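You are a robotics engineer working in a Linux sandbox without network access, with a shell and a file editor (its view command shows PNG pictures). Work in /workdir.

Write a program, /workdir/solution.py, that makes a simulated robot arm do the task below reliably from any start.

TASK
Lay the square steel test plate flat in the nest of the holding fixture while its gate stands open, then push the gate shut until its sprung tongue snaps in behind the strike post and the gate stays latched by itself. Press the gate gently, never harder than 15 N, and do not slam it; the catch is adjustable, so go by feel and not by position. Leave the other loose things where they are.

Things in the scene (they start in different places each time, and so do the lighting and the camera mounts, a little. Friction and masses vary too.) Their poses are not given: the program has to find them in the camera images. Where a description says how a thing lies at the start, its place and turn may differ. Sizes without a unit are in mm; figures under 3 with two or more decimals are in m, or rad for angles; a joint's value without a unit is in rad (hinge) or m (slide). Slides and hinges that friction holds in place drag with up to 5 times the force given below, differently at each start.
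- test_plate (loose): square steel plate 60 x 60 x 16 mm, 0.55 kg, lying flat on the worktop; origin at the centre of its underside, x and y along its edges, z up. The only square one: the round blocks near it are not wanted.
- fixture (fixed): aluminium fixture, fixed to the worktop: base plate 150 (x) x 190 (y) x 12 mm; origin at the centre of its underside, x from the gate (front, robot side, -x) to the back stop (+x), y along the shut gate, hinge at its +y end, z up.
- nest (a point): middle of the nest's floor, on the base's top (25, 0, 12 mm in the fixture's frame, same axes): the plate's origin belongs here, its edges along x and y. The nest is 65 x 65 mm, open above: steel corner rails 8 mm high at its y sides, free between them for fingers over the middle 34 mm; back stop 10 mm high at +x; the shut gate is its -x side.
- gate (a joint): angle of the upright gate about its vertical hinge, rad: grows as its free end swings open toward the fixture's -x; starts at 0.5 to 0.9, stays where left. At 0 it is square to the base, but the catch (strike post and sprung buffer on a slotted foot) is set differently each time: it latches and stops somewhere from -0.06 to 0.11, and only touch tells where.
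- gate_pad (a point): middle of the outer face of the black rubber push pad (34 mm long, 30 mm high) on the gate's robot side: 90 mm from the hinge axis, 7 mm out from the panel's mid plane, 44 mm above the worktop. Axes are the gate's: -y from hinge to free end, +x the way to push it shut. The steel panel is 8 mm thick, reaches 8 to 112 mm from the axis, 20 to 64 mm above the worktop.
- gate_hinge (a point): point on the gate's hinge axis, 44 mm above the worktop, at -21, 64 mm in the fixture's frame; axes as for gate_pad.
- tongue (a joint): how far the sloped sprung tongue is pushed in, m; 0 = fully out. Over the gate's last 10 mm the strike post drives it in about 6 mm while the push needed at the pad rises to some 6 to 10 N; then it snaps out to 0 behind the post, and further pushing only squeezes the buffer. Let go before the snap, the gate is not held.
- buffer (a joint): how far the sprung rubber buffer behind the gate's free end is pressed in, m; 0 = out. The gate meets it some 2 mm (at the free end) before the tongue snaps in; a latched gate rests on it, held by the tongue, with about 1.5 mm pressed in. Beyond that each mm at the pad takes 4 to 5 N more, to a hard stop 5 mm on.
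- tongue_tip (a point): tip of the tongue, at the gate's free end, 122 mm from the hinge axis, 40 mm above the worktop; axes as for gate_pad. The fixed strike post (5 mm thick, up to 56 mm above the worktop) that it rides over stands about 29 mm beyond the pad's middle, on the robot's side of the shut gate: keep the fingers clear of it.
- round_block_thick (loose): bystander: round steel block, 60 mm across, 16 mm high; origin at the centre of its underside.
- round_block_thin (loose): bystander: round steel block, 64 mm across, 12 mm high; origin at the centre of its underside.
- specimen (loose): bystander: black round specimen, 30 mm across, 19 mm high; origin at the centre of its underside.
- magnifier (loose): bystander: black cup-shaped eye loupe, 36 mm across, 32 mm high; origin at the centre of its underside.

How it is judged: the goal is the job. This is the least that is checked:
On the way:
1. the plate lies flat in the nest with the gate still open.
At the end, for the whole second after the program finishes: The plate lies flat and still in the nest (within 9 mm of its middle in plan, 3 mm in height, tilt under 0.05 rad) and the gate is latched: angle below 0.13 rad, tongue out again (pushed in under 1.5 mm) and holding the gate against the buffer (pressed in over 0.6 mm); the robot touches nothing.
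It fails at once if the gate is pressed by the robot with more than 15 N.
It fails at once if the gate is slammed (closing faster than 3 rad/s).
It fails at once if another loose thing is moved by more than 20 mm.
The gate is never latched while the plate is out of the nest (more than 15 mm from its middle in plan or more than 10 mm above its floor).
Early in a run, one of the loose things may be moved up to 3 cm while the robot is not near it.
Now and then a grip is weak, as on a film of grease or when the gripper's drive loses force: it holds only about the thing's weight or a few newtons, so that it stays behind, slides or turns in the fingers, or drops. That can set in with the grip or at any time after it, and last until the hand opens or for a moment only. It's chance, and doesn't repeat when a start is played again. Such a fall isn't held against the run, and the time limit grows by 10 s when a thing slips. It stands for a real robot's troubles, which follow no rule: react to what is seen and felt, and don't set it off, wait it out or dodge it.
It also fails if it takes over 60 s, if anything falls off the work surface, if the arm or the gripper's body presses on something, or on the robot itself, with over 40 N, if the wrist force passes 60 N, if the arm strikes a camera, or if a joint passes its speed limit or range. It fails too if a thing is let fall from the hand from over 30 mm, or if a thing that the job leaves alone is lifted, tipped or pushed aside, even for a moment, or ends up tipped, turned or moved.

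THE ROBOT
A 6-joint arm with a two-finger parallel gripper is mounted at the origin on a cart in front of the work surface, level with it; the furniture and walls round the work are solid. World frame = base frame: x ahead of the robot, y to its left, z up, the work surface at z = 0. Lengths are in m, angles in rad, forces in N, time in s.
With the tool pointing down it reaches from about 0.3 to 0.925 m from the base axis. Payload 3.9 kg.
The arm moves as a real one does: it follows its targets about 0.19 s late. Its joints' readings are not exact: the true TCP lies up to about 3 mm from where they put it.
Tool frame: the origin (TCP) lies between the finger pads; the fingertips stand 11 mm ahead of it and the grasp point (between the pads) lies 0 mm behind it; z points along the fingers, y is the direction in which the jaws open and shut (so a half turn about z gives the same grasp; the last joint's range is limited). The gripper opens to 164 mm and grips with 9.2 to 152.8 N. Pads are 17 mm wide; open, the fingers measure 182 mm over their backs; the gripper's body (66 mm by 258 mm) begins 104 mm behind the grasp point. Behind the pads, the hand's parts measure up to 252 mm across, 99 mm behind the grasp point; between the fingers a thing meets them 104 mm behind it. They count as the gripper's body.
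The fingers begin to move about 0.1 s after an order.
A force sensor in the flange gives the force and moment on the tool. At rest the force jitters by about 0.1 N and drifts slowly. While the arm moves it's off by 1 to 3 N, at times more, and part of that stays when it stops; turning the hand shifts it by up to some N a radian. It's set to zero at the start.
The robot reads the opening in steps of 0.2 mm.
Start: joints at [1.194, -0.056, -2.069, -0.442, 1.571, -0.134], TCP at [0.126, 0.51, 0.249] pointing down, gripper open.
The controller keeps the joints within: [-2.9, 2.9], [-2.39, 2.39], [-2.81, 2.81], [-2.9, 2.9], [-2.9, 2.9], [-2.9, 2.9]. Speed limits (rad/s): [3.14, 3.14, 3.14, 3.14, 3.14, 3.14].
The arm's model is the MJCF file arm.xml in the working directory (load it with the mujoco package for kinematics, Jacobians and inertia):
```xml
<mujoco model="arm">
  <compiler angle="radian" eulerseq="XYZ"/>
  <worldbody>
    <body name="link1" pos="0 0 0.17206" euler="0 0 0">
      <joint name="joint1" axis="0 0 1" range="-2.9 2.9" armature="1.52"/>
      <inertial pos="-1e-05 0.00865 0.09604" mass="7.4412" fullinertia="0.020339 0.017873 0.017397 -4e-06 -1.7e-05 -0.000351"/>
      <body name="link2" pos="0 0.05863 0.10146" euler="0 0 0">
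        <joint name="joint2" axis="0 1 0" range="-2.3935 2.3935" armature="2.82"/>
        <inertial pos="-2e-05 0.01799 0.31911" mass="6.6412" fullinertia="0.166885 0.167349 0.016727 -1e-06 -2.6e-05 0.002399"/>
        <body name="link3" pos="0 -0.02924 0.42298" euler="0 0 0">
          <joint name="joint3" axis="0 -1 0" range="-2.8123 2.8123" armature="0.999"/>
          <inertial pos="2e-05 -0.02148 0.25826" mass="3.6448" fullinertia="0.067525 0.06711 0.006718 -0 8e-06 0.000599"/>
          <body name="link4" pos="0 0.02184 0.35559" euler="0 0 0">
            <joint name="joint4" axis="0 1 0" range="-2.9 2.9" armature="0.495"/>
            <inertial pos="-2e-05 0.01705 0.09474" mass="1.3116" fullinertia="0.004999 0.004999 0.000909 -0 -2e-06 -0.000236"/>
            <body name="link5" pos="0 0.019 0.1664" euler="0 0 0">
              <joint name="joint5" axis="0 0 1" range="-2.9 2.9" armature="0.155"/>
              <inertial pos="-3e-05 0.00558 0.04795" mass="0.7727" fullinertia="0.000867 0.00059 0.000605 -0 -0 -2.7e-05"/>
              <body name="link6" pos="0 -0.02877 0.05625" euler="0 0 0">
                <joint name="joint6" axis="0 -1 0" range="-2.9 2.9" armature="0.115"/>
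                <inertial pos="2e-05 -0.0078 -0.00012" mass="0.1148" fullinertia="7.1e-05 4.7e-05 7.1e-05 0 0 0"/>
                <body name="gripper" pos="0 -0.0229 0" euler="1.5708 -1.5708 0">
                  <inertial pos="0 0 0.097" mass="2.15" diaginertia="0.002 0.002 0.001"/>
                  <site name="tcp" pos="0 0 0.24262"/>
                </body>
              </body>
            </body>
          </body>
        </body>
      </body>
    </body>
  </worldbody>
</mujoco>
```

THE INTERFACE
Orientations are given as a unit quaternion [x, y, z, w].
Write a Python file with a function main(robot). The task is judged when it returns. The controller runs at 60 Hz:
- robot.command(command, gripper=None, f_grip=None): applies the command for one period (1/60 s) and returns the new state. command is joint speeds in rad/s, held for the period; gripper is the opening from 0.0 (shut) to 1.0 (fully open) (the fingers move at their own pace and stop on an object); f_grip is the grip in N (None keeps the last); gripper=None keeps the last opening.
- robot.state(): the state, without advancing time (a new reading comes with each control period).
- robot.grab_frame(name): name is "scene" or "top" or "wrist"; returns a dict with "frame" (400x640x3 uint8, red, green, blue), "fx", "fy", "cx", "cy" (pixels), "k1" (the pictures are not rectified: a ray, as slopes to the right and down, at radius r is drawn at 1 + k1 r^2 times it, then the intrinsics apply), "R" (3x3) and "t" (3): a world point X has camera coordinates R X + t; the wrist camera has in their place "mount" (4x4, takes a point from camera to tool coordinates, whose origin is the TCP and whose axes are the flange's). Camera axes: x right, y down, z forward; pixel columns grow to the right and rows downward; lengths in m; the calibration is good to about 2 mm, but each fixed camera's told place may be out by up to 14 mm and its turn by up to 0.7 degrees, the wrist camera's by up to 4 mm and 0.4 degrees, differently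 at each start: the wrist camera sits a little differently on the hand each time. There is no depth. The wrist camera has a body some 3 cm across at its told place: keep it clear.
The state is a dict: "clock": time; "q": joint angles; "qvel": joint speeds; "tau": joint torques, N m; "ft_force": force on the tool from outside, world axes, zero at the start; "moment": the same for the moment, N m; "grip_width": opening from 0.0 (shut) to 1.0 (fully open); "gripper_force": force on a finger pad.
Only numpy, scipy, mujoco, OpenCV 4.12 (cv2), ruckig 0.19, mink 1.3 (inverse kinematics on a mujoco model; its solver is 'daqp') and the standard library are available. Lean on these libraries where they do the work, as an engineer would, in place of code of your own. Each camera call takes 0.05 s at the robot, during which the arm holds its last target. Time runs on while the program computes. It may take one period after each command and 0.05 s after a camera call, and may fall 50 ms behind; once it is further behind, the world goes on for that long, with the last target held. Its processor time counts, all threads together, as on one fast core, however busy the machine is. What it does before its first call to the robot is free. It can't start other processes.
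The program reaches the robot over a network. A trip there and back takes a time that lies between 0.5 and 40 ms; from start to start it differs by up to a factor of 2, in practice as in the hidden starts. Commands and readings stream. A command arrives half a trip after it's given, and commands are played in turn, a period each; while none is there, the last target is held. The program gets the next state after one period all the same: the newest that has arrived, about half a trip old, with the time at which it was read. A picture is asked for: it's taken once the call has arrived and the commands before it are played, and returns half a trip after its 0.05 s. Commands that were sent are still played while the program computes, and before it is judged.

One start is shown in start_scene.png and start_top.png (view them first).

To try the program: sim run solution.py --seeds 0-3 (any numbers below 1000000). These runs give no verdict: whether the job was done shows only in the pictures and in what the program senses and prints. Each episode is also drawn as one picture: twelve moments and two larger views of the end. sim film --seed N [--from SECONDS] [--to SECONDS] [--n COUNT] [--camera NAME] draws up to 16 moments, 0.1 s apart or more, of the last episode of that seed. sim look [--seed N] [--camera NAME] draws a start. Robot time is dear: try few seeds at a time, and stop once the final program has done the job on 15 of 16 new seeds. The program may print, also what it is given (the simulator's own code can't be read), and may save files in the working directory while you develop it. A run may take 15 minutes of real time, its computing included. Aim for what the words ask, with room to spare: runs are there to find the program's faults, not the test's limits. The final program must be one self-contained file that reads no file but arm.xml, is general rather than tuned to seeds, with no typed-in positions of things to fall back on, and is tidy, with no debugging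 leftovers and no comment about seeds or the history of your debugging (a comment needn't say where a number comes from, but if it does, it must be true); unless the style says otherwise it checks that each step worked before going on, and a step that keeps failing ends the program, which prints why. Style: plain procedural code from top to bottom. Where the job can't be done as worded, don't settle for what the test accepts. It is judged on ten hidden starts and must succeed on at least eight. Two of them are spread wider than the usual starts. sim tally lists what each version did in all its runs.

View /workdir/start_scene.png

View /workdir/start_top.png

```bash
cd /workdir; ls -la; cat arm.xml | head -5; sim --help; sim run --help; sim look --help; sim film --help; nproc
```

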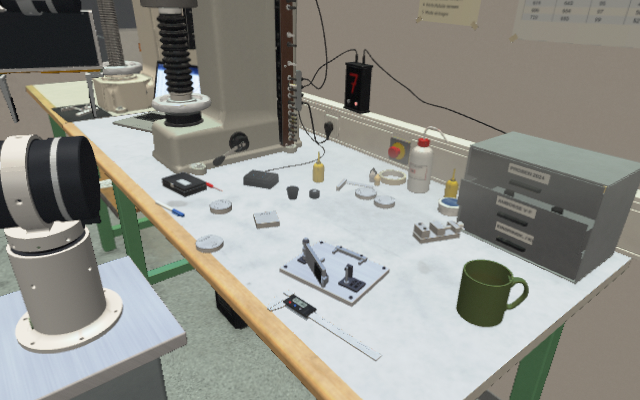

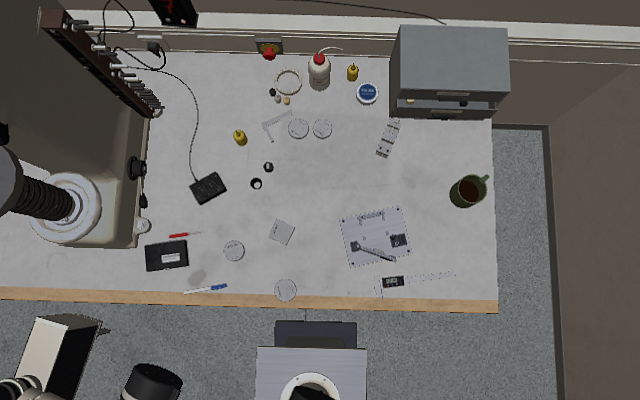

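```text
total 704
drwxr-xr-x  3 agent agent   4096 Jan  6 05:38 .
drwxr-xr-x 23 root  root    4096 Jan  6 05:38 ..
-rw-r--r--  1 agent agent   2095 Jan  1  1970 arm.xml
drwxr-xr-x  2 agent agent   4096 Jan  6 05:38 pics
-rw-r--r--  1 agent agent 356888 Jan  1  1970 start_scene.png
-rw-r--r--  1 agent agent 342034 Jan  1  1970 start_top.png
<mujoco model="arm">
  <compiler angle="radian" eulerseq="XYZ"/>
  <worldbody>
    <body name="link1" pos="0 0 0.17206" euler="0 0 0">
      <joint name="joint1" axis="0 0 1" range="-2.9 2.9" armature="1.52"/>
usage: sim [-h] {run,look,film,tally} ...

positional arguments:
  {run,look,film,tally}

options:
  -h, --help            show this help message and exit
usage: sim run [-h] [--seeds SEEDS] [--film] program

positional arguments:
  program

options:
  -h, --help     show this help message and exit
  --seeds SEEDS
  --film
usage: sim look [-h] [--seed SEED] [--camera CAMERA]

options:
  -h, --help       show this help message and exit
  --seed SEED
  --camera CAMERA
usage: sim film [-h] [--seed SEED] [--from START] [--to STOP] [--n N]
                [--camera CAMERA]

options:
  -h, --help       show this help message and exit
  --seed SEED
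  --from START
  --to STOP
  --n N
  --camera CAMERA
4
```

```bash
cd /workdir; for s in 1 2 3 4 5 6; do sim look --seed $s --camera top; done; sim look --seed 1 --camera wrist; sim look --seed 1; ls pics; sim tally
```

```text
picture: /workdir/pics/look_1.png
picture: /workdir/pics/look_2.png
picture: /workdir/pics/look_3.png
picture: /workdir/pics/look_4.png
picture: /workdir/pics/look_5.png
picture: /workdir/pics/look_6.png
picture: /workdir/pics/look_7.png
picture: /workdir/pics/look_8.png
look_1.png
look_2.png
look_3.png
look_4.png
look_5.png
look_6.png
look_7.png
look_8.png
no runs yet
```

```bash
cd /workdir; python -c "
import cv2,numpy as np
im=[cv2.imread(f'pics/look_{i}.png') for i in range(1,9)]
print([i.shape for i in im])
im=[cv2.resize(i,(640,400)) for i in im]
cv2.imwrite('m.png',np.vstack([np.hstack(im[i:i+2]) for i in range(0,8,2)]))"
```

View /workdir/m.png

```text
[(400, 640, 3), (400, 640, 3), (400, 640, 3), (400, 640, 3), (400, 640, 3), (400, 640, 3), (400, 640, 3), (400, 640, 3)]
```

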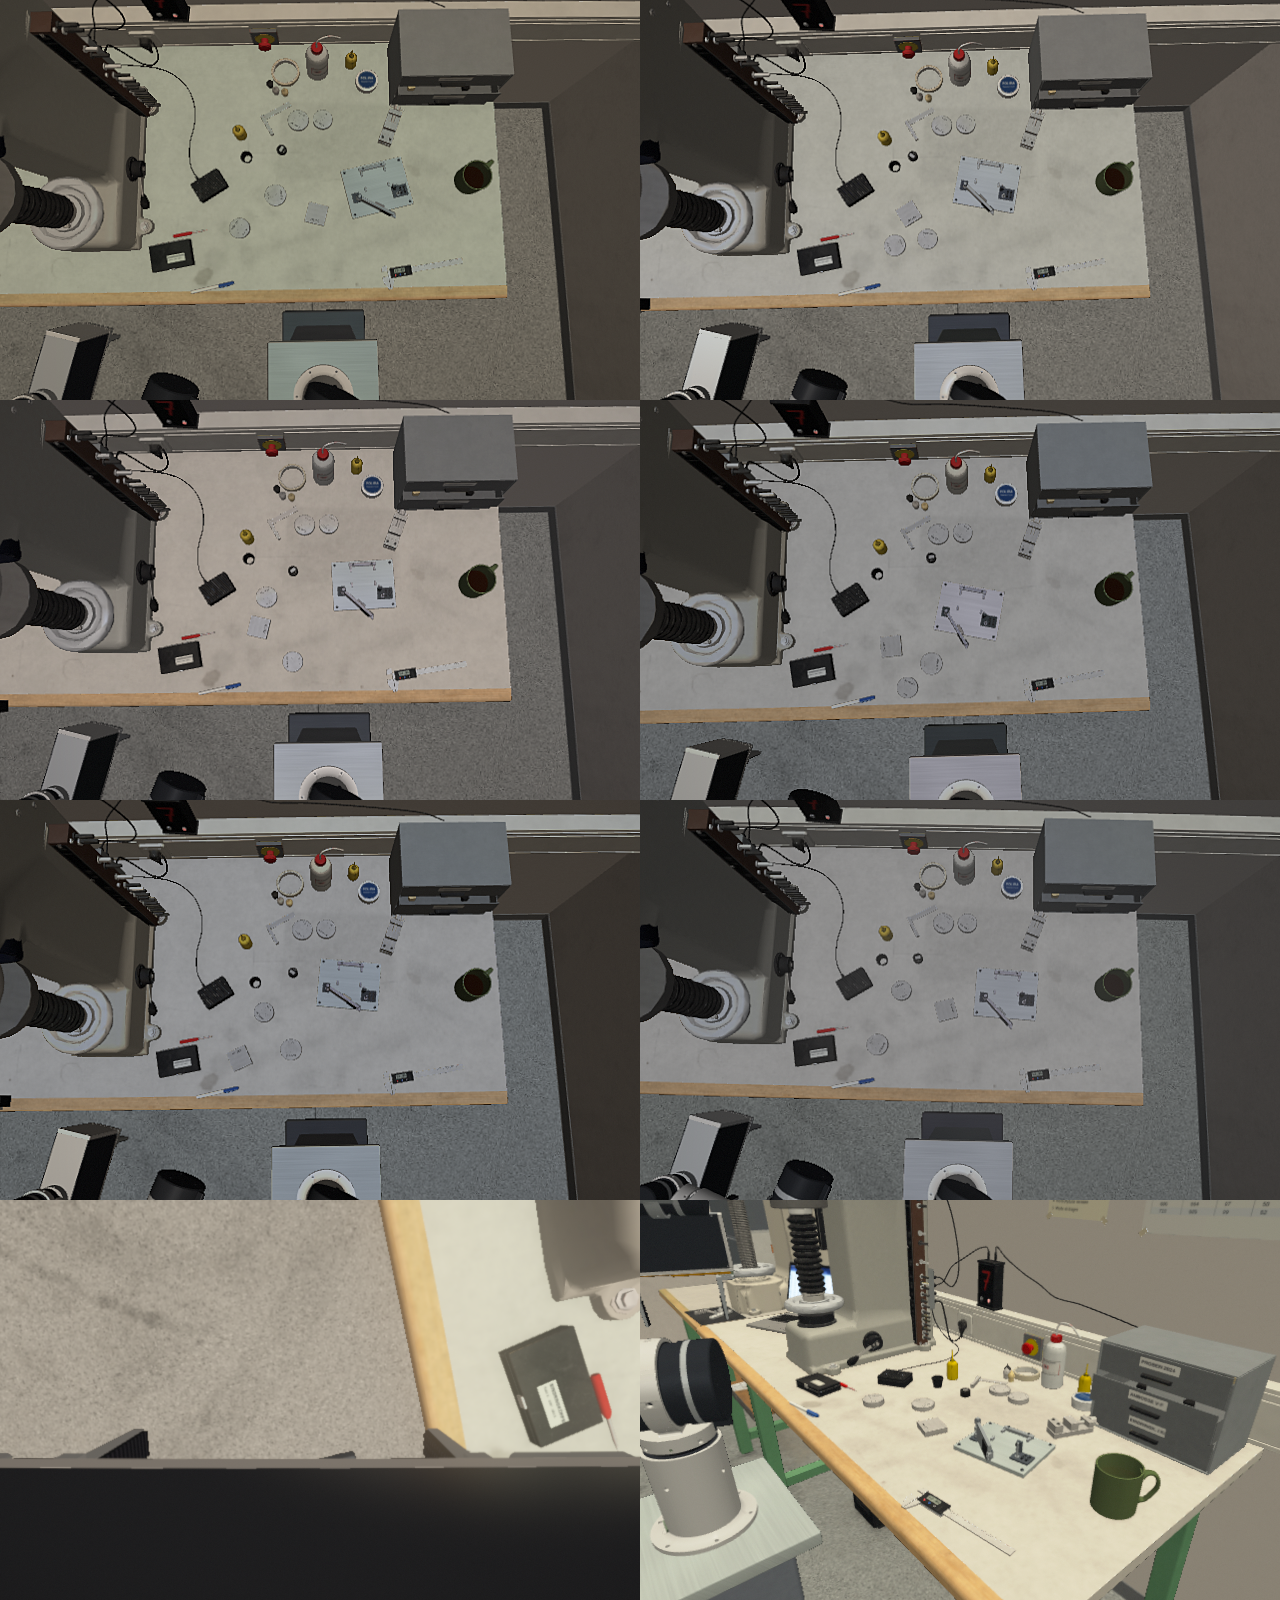

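```bash
cd /workdir; mkdir -p d; cat > probe0.py <<'E'
import numpy as np, pickle, mujoco
def main(robot):
    np.set_printoptions(precision=4,suppress=True)
    print(robot.state())
    for n in ['scene','top','wrist']:
        f=robot.grab_frame(n); print(n,{k:v for k,v in f.items() if k!='frame'})
        if 'R' in f: print('pos',-np.array(f['R']).T@f['t'])
    m=mujoco.MjModel.from_xml_path('arm.xml');d=mujoco.MjData(m);d.qpos[:]=robot.state()['q'];mujoco.mj_forward(m,d)
    print(d.site_xpos,d.site_xmat.reshape(3,3))
E
sim run probe0.py --seeds 0
```

```text
seed 0: ran (1.5 s)
  peaks (forces smoothed over 0.04 s; joint_speed as a share of its limit): {'wrist_N': 0.06, 'joint_speed': 0.0}
  printed:
    {'clock': 0.0, 'q': array([ 1.1938, -0.056 , -2.0695, -0.4414,  1.5708, -0.1342]), 'qvel': array([ 0.0012, -0.001 , -0.0028, -0.0013, -0.0021, -0.0001]), 'tau': array([  0.0299, -26.5516,  29.5949,  -7.8482,   0.0032,   0.0149]), 'ft_force': array([0., 0., 0.]), 'moment': array([-0.0001, -0.0009,  0.0005]), 'gripper_force': 0.0, 'grip_width': 0.9995977081555528}
    scene {'fx': 439.61242031960427, 'fy': 439.61242031960427, 'cx': 316.5924848708631, 'cy': 204.9743806409033, 'k1': 0.03280905602409841, 'R': array([[ 0.7725, -0.634 , -0.0352],
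           [-0.3049, -0.3218, -0.8964],
           [ 0.557 ,  0.7032, -0.4419]]), 't': array([-0.4498,  0.2174,  0.8508])}
    pos [-0.0601 -0.8135  0.5551]
    top {'fx': 452.0733119611384, 'fy': 452.0733119611384, 'cx': 327.60888822855094, 'cy': 199.96638118263112, 'k1': -0.024027064995966078, 'R': array([[-0.0031, -1.    ,  0.0015],
           [-0.9871,  0.0028, -0.1602],
           [ 0.1602, -0.002 , -0.9871]]), 't': array([0.0028, 0.5891, 1.2809])}
    pos [0.3763 0.0038 1.3587]
    wrist {'fx': 404.5144997943653, 'fy': 404.5144997943653, 'cx': 319.6581721253543, 'cy': 202.36171025589488, 'k1': -0.02739192412827603, 'mount': array([[-0.0014, -0.9801, -0.1985,  0.0686],
           [ 1.    , -0.0014,  0.    ,  0.0187],
           [-0.0003, -0.1985,  0.9801, -0.2231],
           [ 0.    ,  0.    ,  0.    ,  1.    ]])}
    [[0.1261 0.5092 0.2489]] [[ 0.2404  0.9707 -0.0005]
     [ 0.9707 -0.2404 -0.0013]
     [-0.0014 -0.0002 -1.    ]]
1 run
```

```bash
cd /workdir; cat > base.py <<'E'
import cv2
import mink
import mujoco
import numpy as np
import ruckig
from scipy.spatial.transform import Rotation
DT=1/60
MODEL=mujoco.MjModel.from_xml_path('arm.xml')
DATA=mujoco.MjData(MODEL)
IK=mink.Configuration(MODEL)
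TASK=mink.FrameTask('tcp','site',position_cost=1.0,orientation_cost=0.5)
def fk(q):
    DATA.qpos[:]=q; mujoco.mj_kinematics(MODEL,DATA)
    T=np.eye(4);T[:3,:3]=DATA.site_xmat[0].reshape(3,3);T[:3,3]=DATA.site_xpos[0];return T
def ik(p,q):
    c,s=np.cos(p[3]),np.sin(p[3])
    T=np.array([[c,s,0,p[0]],[s,-c,0,p[1]],[0,0,-1,p[2]],[0,0,0,1]])
    TASK.set_target(mink.SE3.from_matrix(T));IK.update(q)
    for _ in range(2):
        IK.integrate_inplace(mink.solve_ik(IK,[TASK],1.0,'daqp',damping=1e-8),1.0)
    return IK.q.copy()
S={}
def init(robot):
    S['q']=np.array(robot.state()['q']);T=fk(S['q']);S['p']=np.r_[T[:3,3],np.arctan2(T[1,0],T[0,0])];S['log']=[]
def step(robot,p,g=None,f=None):
    q=ik(p,S['q']);v=np.clip((q-S['q'])/DT,-2.5,2.5);S['q']=S['q']+v*DT;S['p']=np.array(p)
    s=robot.command(v,g,f);S['log'].append((S['p'],S['q'],s));return s
def move(robot,p,v=0.4,g=None):
    o=ruckig.Ruckig(4);i=ruckig.InputParameter(4);t=ruckig.Trajectory(4)
    i.current_position=list(S['p']);i.target_position=list(p);i.max_velocity=[v]*3+[1.6];i.max_acceleration=[1.2]*3+[5];i.max_jerk=[8]*3+[30]
    i.synchronization=ruckig.Synchronization.Phase
    o.calculate(i,t)
    for k in np.arange(DT,t.duration+DT,DT): step(robot,t.at_time(min(k,t.duration))[0],g)
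def wait(robot,t,g=None,f=None):
    for _ in range(int(t*60)): s=step(robot,S['p'],g,f)
    return s
E
cat base.py > probe1.py; cat >> probe1.py <<'E'
import pickle,time
def main(robot):
    init(robot);out=[]
    def snap(n):
        f=robot.grab_frame(n);f['T']=fk(robot.state()['q']);f['name']=n;out.append(f)
    snap('top');snap('scene')
    for p,g in [((0.5,0.12,0.25,0),1),((0.52,-0.13,0.2,0),1),((0.52,-0.13,0.11,0),0.4),((0.52,-0.13,0.13,1.57),0),((0.52,-0.13,0.13,-1.57),1)]:
        move(robot,p,g=g);s=wait(robot,0.6);snap('wrist');snap('scene');print(s['clock'],fk(s['q'])[:3,3]-p[:3],s['ft_force'],s['q'])
    pickle.dump((out,S['log']),open('d/p1_%d.pkl'%int(out[0]['fx']*1000),'wb'))
E
sim run probe1.py --seeds 0-1; ls d
```

```text
seed 0: ran (12.35 s)
  peaks (forces smoothed over 0.04 s; joint_speed as a share of its limit): {'wrist_N': 3.35, 'joint_speed': 0.51}
  printed:
    2.1917 [0.000225   0.00020082 0.00058302] [ 3.58284859 -3.94636649 -0.8302987 ] [ 0.09898313 -0.08423931 -2.09180419 -0.43808031  1.57062148  0.09847534]
    4.0417 [4.69756697e-04 9.79273938e-05 6.31055888e-04] [ 3.81178308 -3.83772051 -0.10462917] [-0.37601939  0.0374104  -2.13618815 -0.60423733  1.57103499 -0.37629247]
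    5.5083 [ 0.00062149 -0.00030182  0.00076133] [ 3.84724661 -4.57308799  0.36852279] [-0.37644631  0.21910285 -2.26625432 -0.91633579  1.57073274 -0.37636474]
    7.725 [ 0.00040262 -0.00020896  0.00043969] [-1.12032132  0.3290427  -0.65142849] [-0.37643685  0.17244114 -2.2425023  -0.84537061  1.57073961 -1.94626748]
    10.9083 [ 0.00046712 -0.00023365  0.00054544] [-0.54107895 -9.37013465 -0.26038382] [-0.37643723  0.17232582 -2.24233483 -0.84522484  1.57074063  1.19342235]
seed 1: ran (12.3 s)
  peaks (forces smoothed over 0.04 s; joint_speed as a share of its limit): {'wrist_N': 3.35, 'joint_speed': 0.51}
  printed:
    2.1917 [0.00024092 0.00019482 0.00059855] [-4.27912229  0.56635404 -0.05435601] [ 0.09896354 -0.08423692 -2.09177449 -0.43808282  1.57062979  0.09847758]
    4.0333 [4.69591747e-04 7.82279497e-05 6.36779864e-04] [-4.10744622  0.78928445 -0.31626436] [-0.37604782  0.03741041 -2.13617478 -0.6042321   1.57102388 -0.37631725]
    5.4917 [ 0.00062272 -0.00030052  0.00075685] [-3.6749119   0.44065071  0.47263056] [-0.37644762  0.21911488 -2.26625641 -0.91634852  1.57074078 -0.37638186]
    7.7 [ 0.00041228 -0.00021254  0.00045654] [ 0.58070503  0.66283108 -0.24000424] [-0.37643552  0.17242189 -2.24247844 -0.84535115  1.57073798 -1.94630327]
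    10.875 [ 0.0004823  -0.00024279  0.00055897] [-4.18733512  5.15859345 -0.40766786] [-0.37644846  0.17232601 -2.24230737 -0.84522941  1.570751    1.19340721]
seed 0 drawn, picture: /workdir/pics/film_3_0.png
seed 1 drawn, picture: /workdir/pics/film_3_1.png
2 run
p1_452073.pkl
```

```bash
cd /workdir; python -c "
import cv2,numpy as np,pickle
o,l=pickle.load(open('d/p1_452073.pkl','rb'))
im=[f['frame'][...,::-1] for f in o[2:]]
print(o[2]['mount'],o[2]['fx'],o[2]['k1'])
cv2.imwrite('m.png',np.vstack([np.hstack(im[i:i+2]) for i in range(0,10,2)]))
cv2.imwrite('m2.png',cv2.resize(im[4][:270,130:520],None,fx=4,fy=4,interpolation=cv2.INTER_CUBIC))"
```

View /workdir/m.png

View /workdir/m2.png

```text
[[-1.40691974e-03 -9.80089974e-01 -1.98548893e-01  6.85691679e-02]
 [ 9.99998962e-01 -1.44046135e-03  2.44949640e-05  1.87210106e-02]
 [-3.10009274e-04 -1.98548652e-01  9.80090984e-01 -2.23112190e-01]
 [ 0.00000000e+00  0.00000000e+00  0.00000000e+00  1.00000000e+00]] 404.5144997943653 -0.02739192412827603
```

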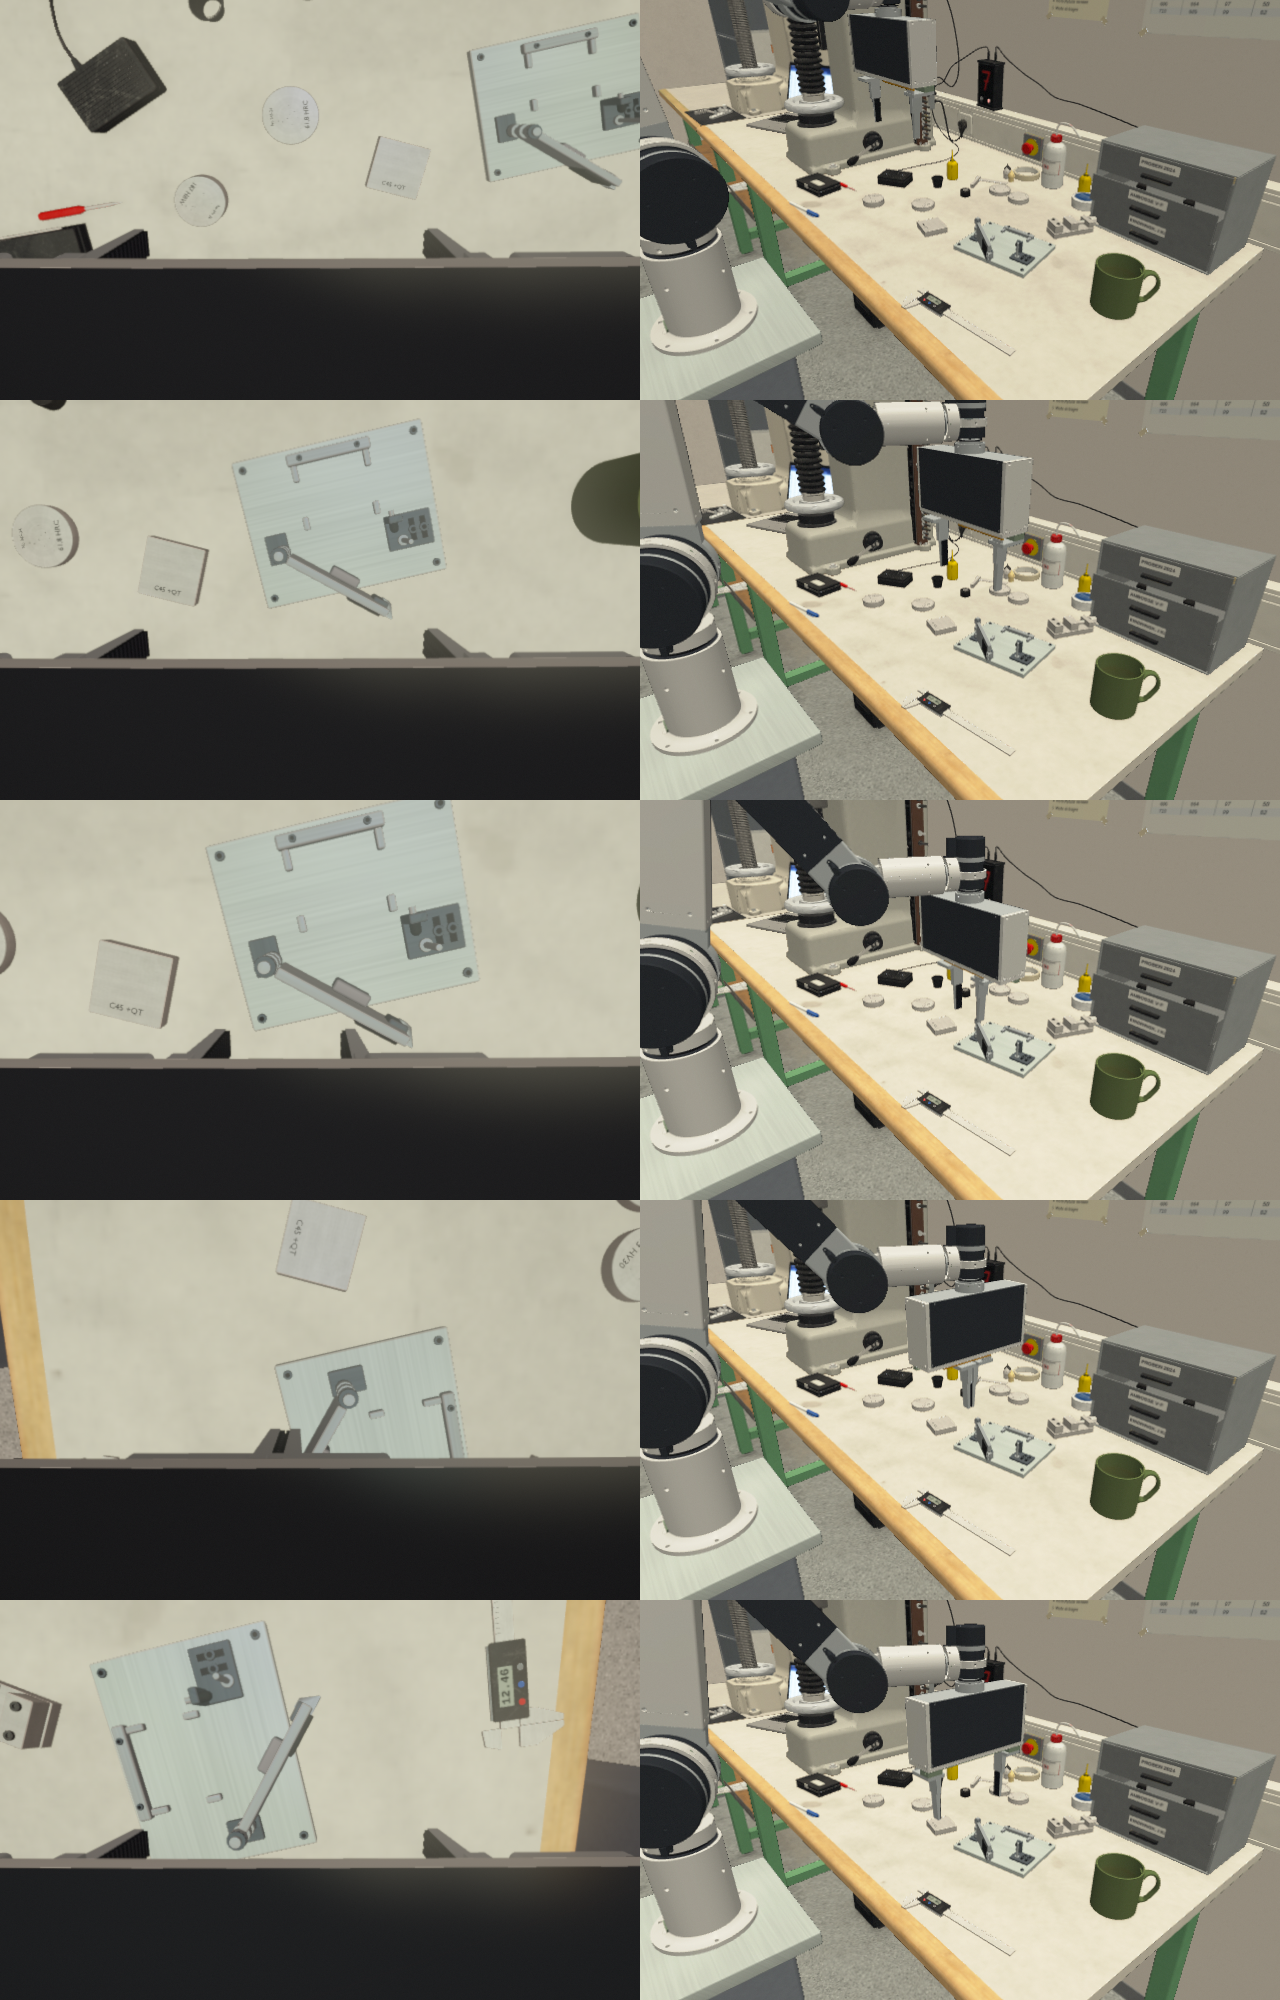

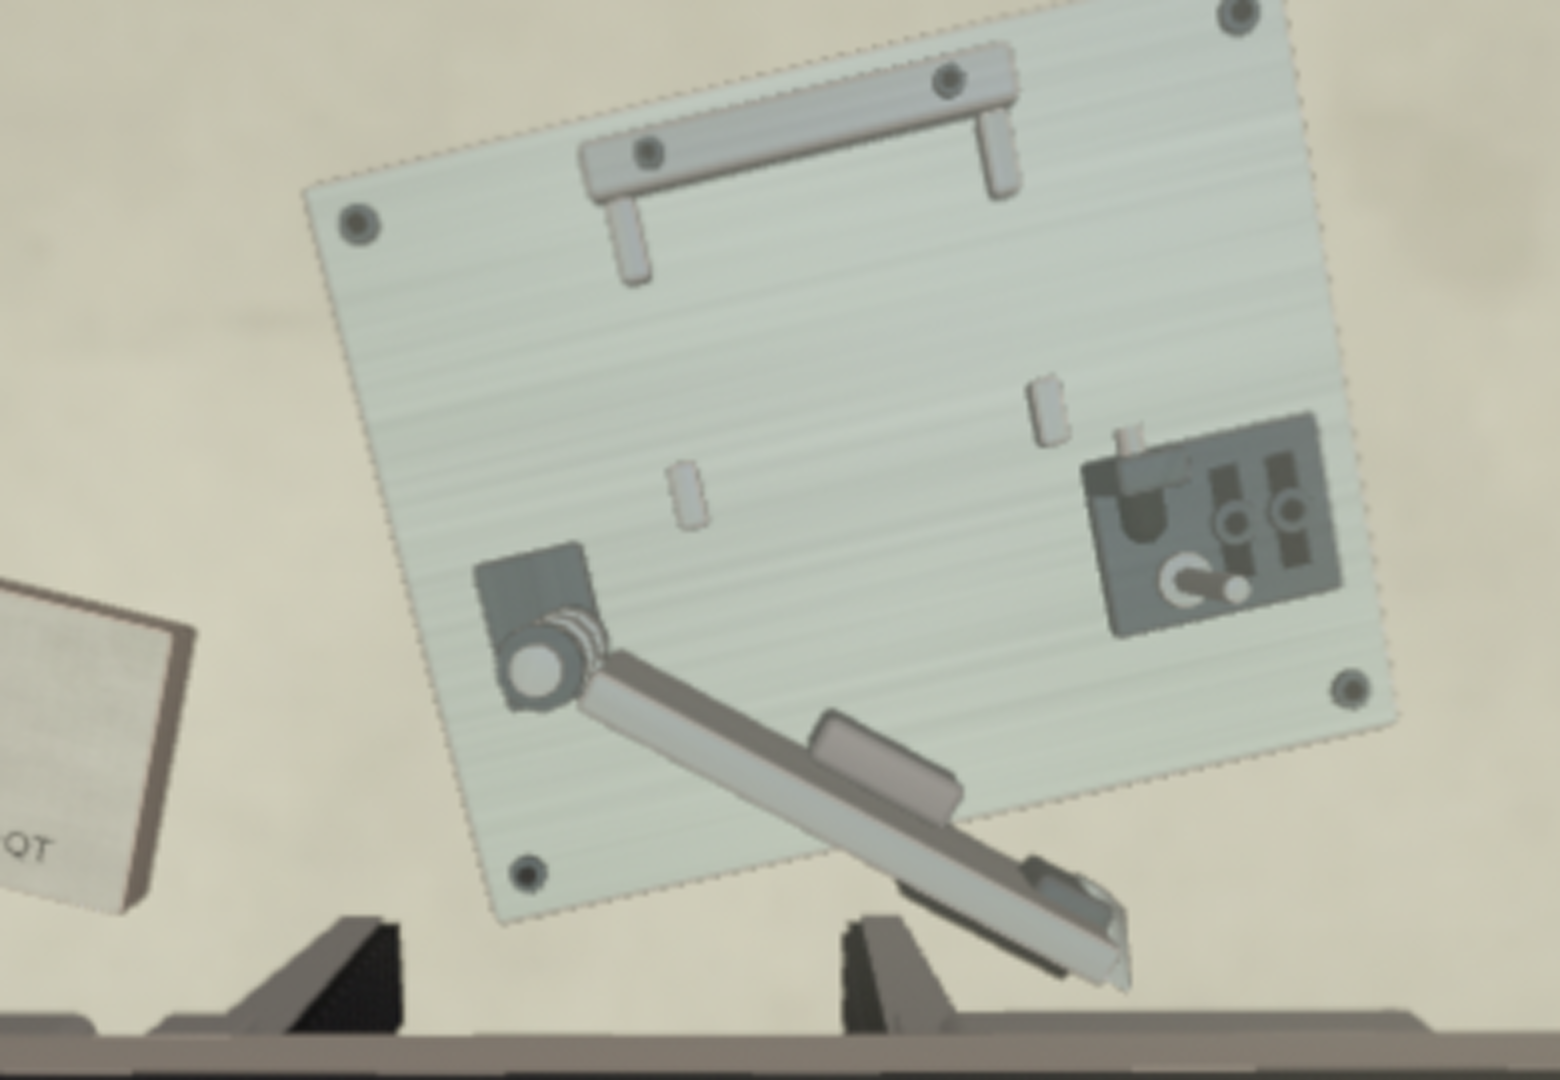

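```bash
cd /workdir; cat > an1.py <<'E'
import cv2,numpy as np,pickle
from scipy.optimize import least_squares
from scipy.spatial.transform import Rotation as Ro
np.set_printoptions(precision=4,suppress=True)
o,l=pickle.load(open('d/p1_452073.pkl','rb'))
print(o[0]['R'],o[0]['t'])
W=[f for f in o if f['name']=='wrist']
def proj(f,X,dm=np.zeros(6)):
    D=np.eye(4);D[:3,:3]=Ro.from_rotvec(dm[3:]).as_matrix();D[:3,3]=dm[:3]
    C=f['T']@f['mount']@D;c=(X-C[:3,3])@C[:3,:3];u=c[...,:2]/c[...,2:];u=u*(1+f['k1']*(u**2).sum(-1,keepdims=True))
    return u*[f['fx'],f['fy']]+[f['cx'],f['cy']]
obs={0:{0:(476,57),2:(496,172),4:(532,48),5:(583,36)},1:{0:(242,70),1:(414,30),2:(275,198),3:(437,163),4:(298,58),5:(357,44)},2:{0:(219,56),2:(262,218),3:(467,172),4:(292,38),5:(367,20)},3:{0:(438,140),2:(287,174),4:(446,211)},4:{1:(102,72),3:(255,34),2:(304,235),4:(122,141),5:(142,203)}}
def cen(f,p):
    g=f['frame'].astype(float).mean(2);p=np.array(p,float)
    for _ in range(5):
        P=cv2.getRectSubPix(g.astype('f'),(13,13),tuple(p));y,x=np.mgrid[-6:7,-6:7];w=np.clip(np.percentile(P,80)*0.85-P,0,None)*(x*x+y*y<42);p=p+[(w*x).sum()/w.sum(),(w*y).sum()/w.sum()]
    return p
obs={i:{k:cen(W[i],p) for k,p in d.items()} for i,d in obs.items()}
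def tf(p,X): return X@Ro.from_euler('z',p[2]).as_matrix().T+[p[0],p[1],0]
def res(v):
    a,b,z,c,d,z2=v[9:]
    P=np.array([[a,b,z],[a,-b,z],[-a,b,z],[-a,-b,z],[c,d,z2],[c,-d,z2]])
    return np.r_[np.concatenate([proj(W[i],tf(v,P[k]),v[3:9])-p for i,dd in obs.items() for k,p in dd.items()]),v[3:6]/0.02,v[6:9]/0.03,(z-0.0125)*1000]
r=least_squares(res,np.r_[0.6,-0.15,0.2,np.zeros(6),.066,.086,.012,.063,.028,.022]);v=r.x;print(v,r.fun)
ims=[]
for i,z in [(1,0.012),(2,0.012),(2,0.021),(1,0.064)]:
    x,y=np.mgrid[0.09:-0.13:-0.00025,0.11:-0.11:-0.00025];uv=proj(W[i],tf(v,np.dstack([x,y,0*x+z])),v[3:9]).astype('f')
    im=cv2.remap(W[i]['frame'][...,::-1].copy(),uv,None,cv2.INTER_CUBIC);g=im.copy()
    g[::40]=(255,0,0);g[:,::40]=(255,0,0);g[360]=(0,0,255);g[:,440]=(0,0,255);ims.append(cv2.addWeighted(im,.7,g,.3,0))
cv2.imwrite('m.png',np.vstack([np.hstack(ims[:2]),np.hstack(ims[2:])]))
E
python an1.py
```

View /workdir/m.png

```text
[[-0.0189 -0.9998 -0.0012]
 [-0.9904  0.0188 -0.1367]
 [ 0.1367 -0.0014 -0.9906]] [0.0047 0.5469 1.2852]
[ 0.5957 -0.1708  0.2326  0.0066 -0.0052  0.0007 -0.0083 -0.0125 -0.0111
  0.0646  0.0844  0.0125  0.0645  0.0141  0.0146] [  1.8266   0.6513   1.3679   0.9223  11.0339  -2.7579 -14.6235   1.0283
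   0.1655  -0.8219   0.3793  -1.6169   0.3448  -1.2643   0.2546  -0.9453
  13.5959  -5.9461 -15.3942   1.0804  -1.3444   0.4651  -0.8518  -0.1391
  -0.9192   0.4121  16.4021  -4.568  -21.3666   4.3283  -0.3486  -1.054
  -0.8915  -1.2137   2.6314  11.7979   1.3388   0.6087   0.1282   0.3243
   0.1942  -0.5618  19.2222  48.0516 -11.8434 -49.1914   0.3312  -0.2603
   0.0353  -0.2775  -0.4165  -0.3691   0.0045]
```

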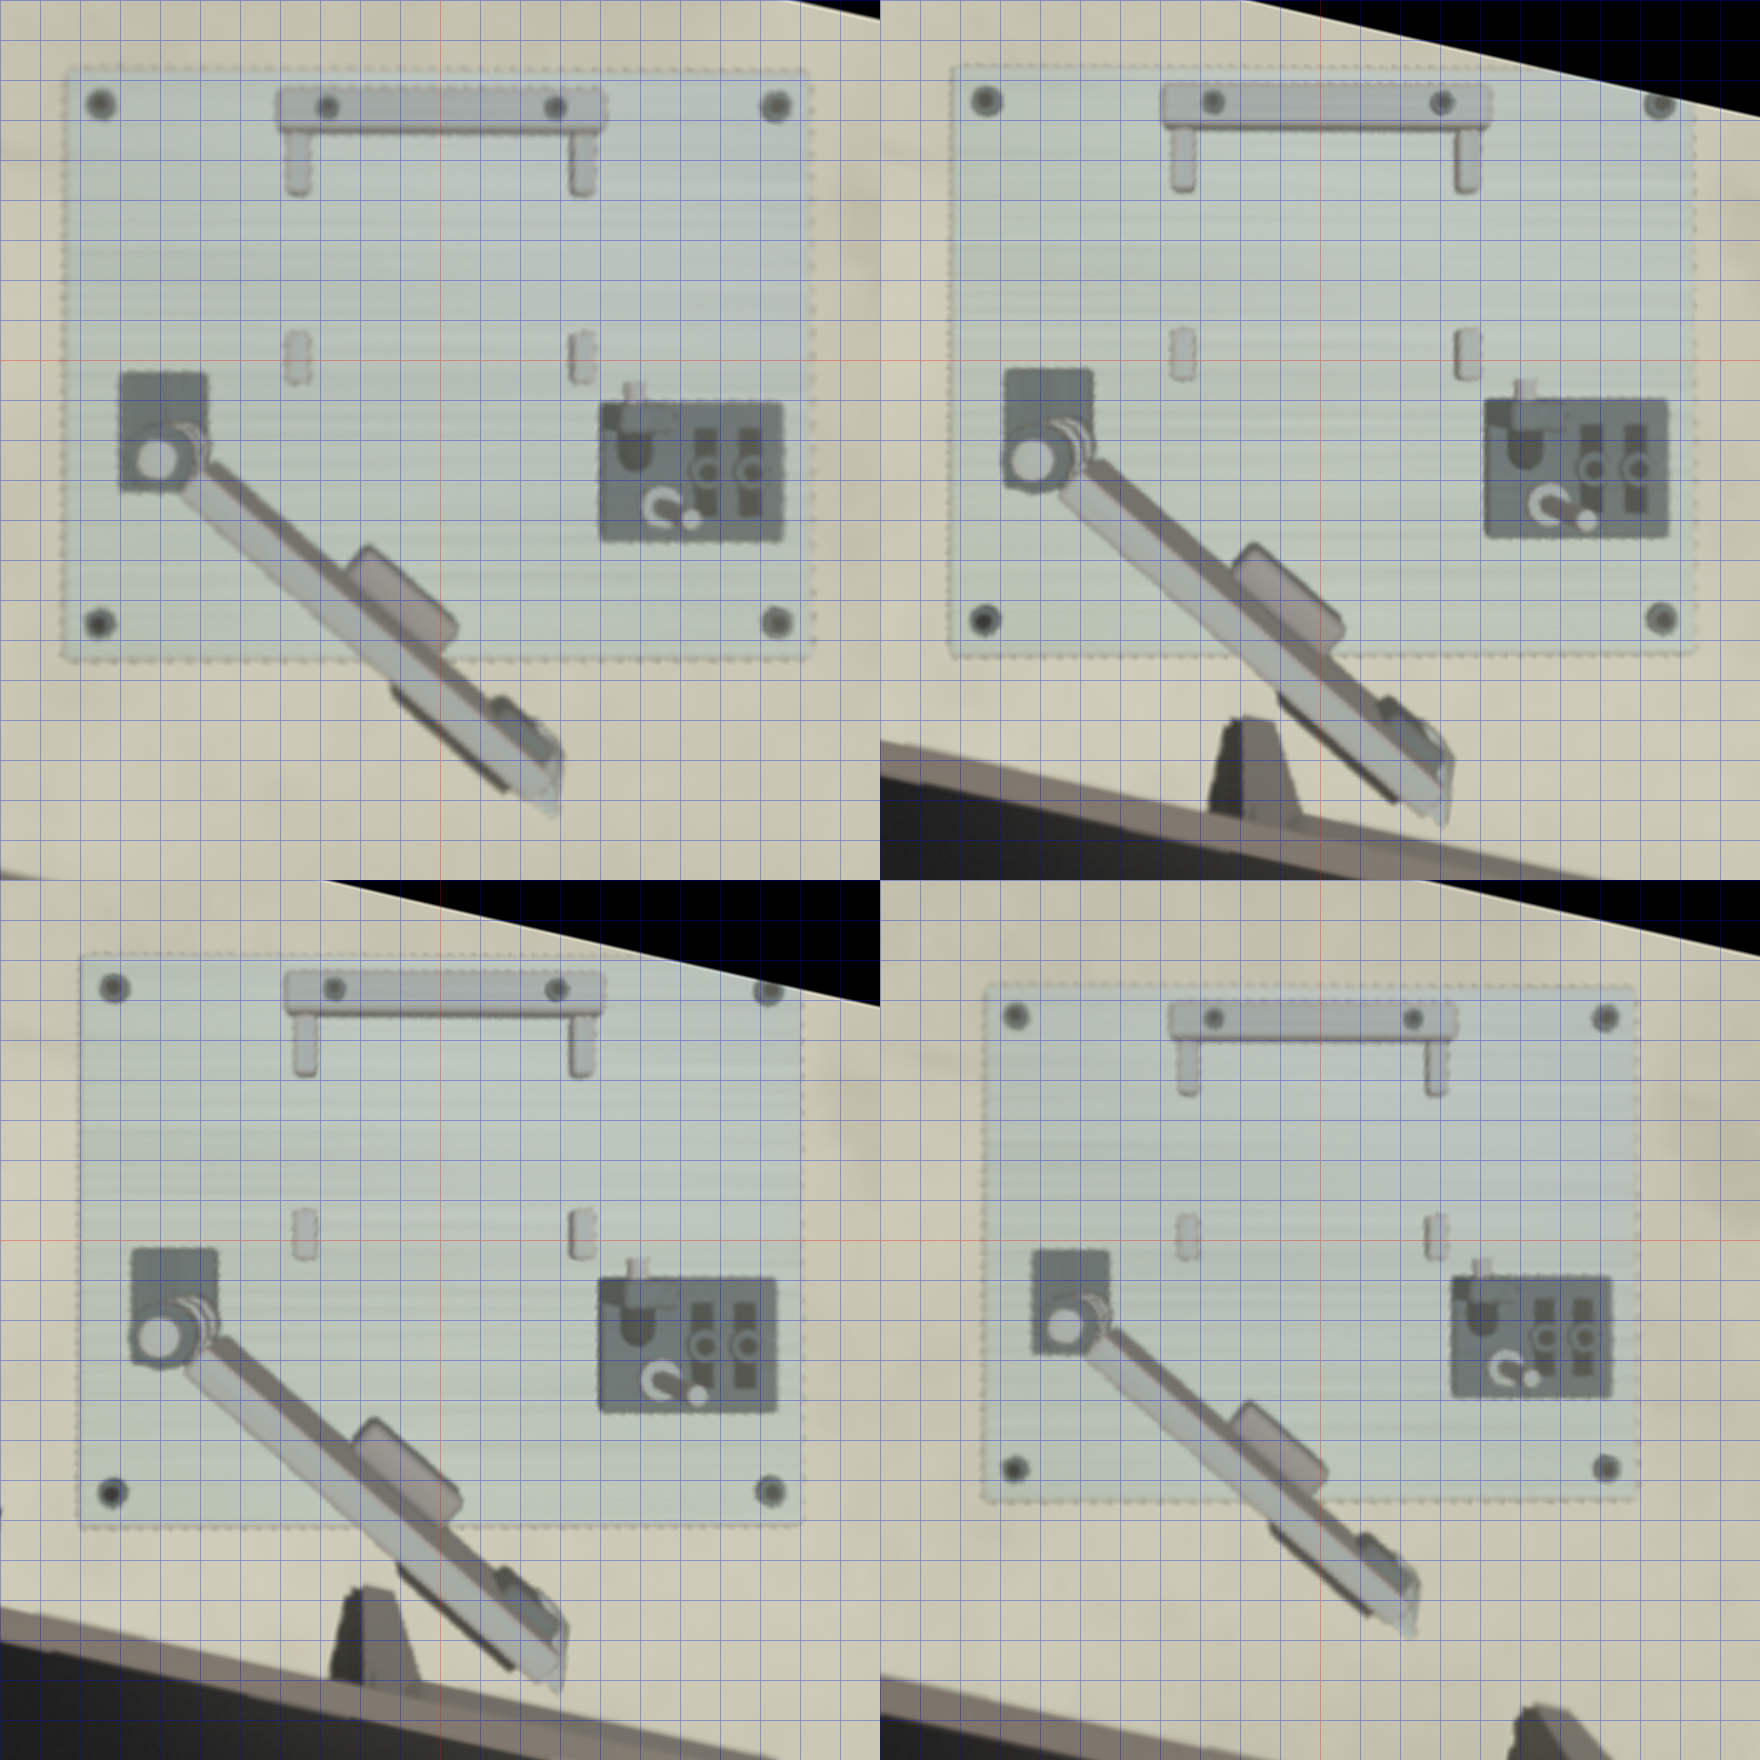

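```bash
cd /workdir; sed -i 's/4:(122,141),5:(142,203)/5:(122,141),4:(142,203)/' an1.py; python an1.py
```

View /workdir/m.png

```text
[[-0.0189 -0.9998 -0.0012]
 [-0.9904  0.0188 -0.1367]
 [ 0.1367 -0.0014 -0.9906]] [0.0047 0.5469 1.2852]
[ 0.5956 -0.1721  0.2219  0.0028 -0.0005  0.0019  0.0061 -0.0021  0.0011
  0.0646  0.0844  0.0125  0.062   0.0278  0.0228] [ 0.0358  0.2445  0.0244 -0.0056  0.1672  0.8139 -0.2352 -1.0389  0.0049
  0.1112 -0.1889  0.0284 -0.0436 -0.0513 -0.1218 -0.0046 -0.1996 -0.2849
 -0.185  -0.0667 -0.1628 -0.1429 -0.0685 -0.0259  0.065  -0.026  -0.0753
  0.5002  0.1493  0.4346  0.0565  0.0002 -0.2558 -0.086   0.911   0.1837
 -0.0392 -0.0549  0.0173  0.0594 -0.143  -0.164   0.2412 -0.3604 -0.0522
 -0.2077  0.1422 -0.0268  0.0953  0.2035 -0.0701  0.0381  0.0051]
```

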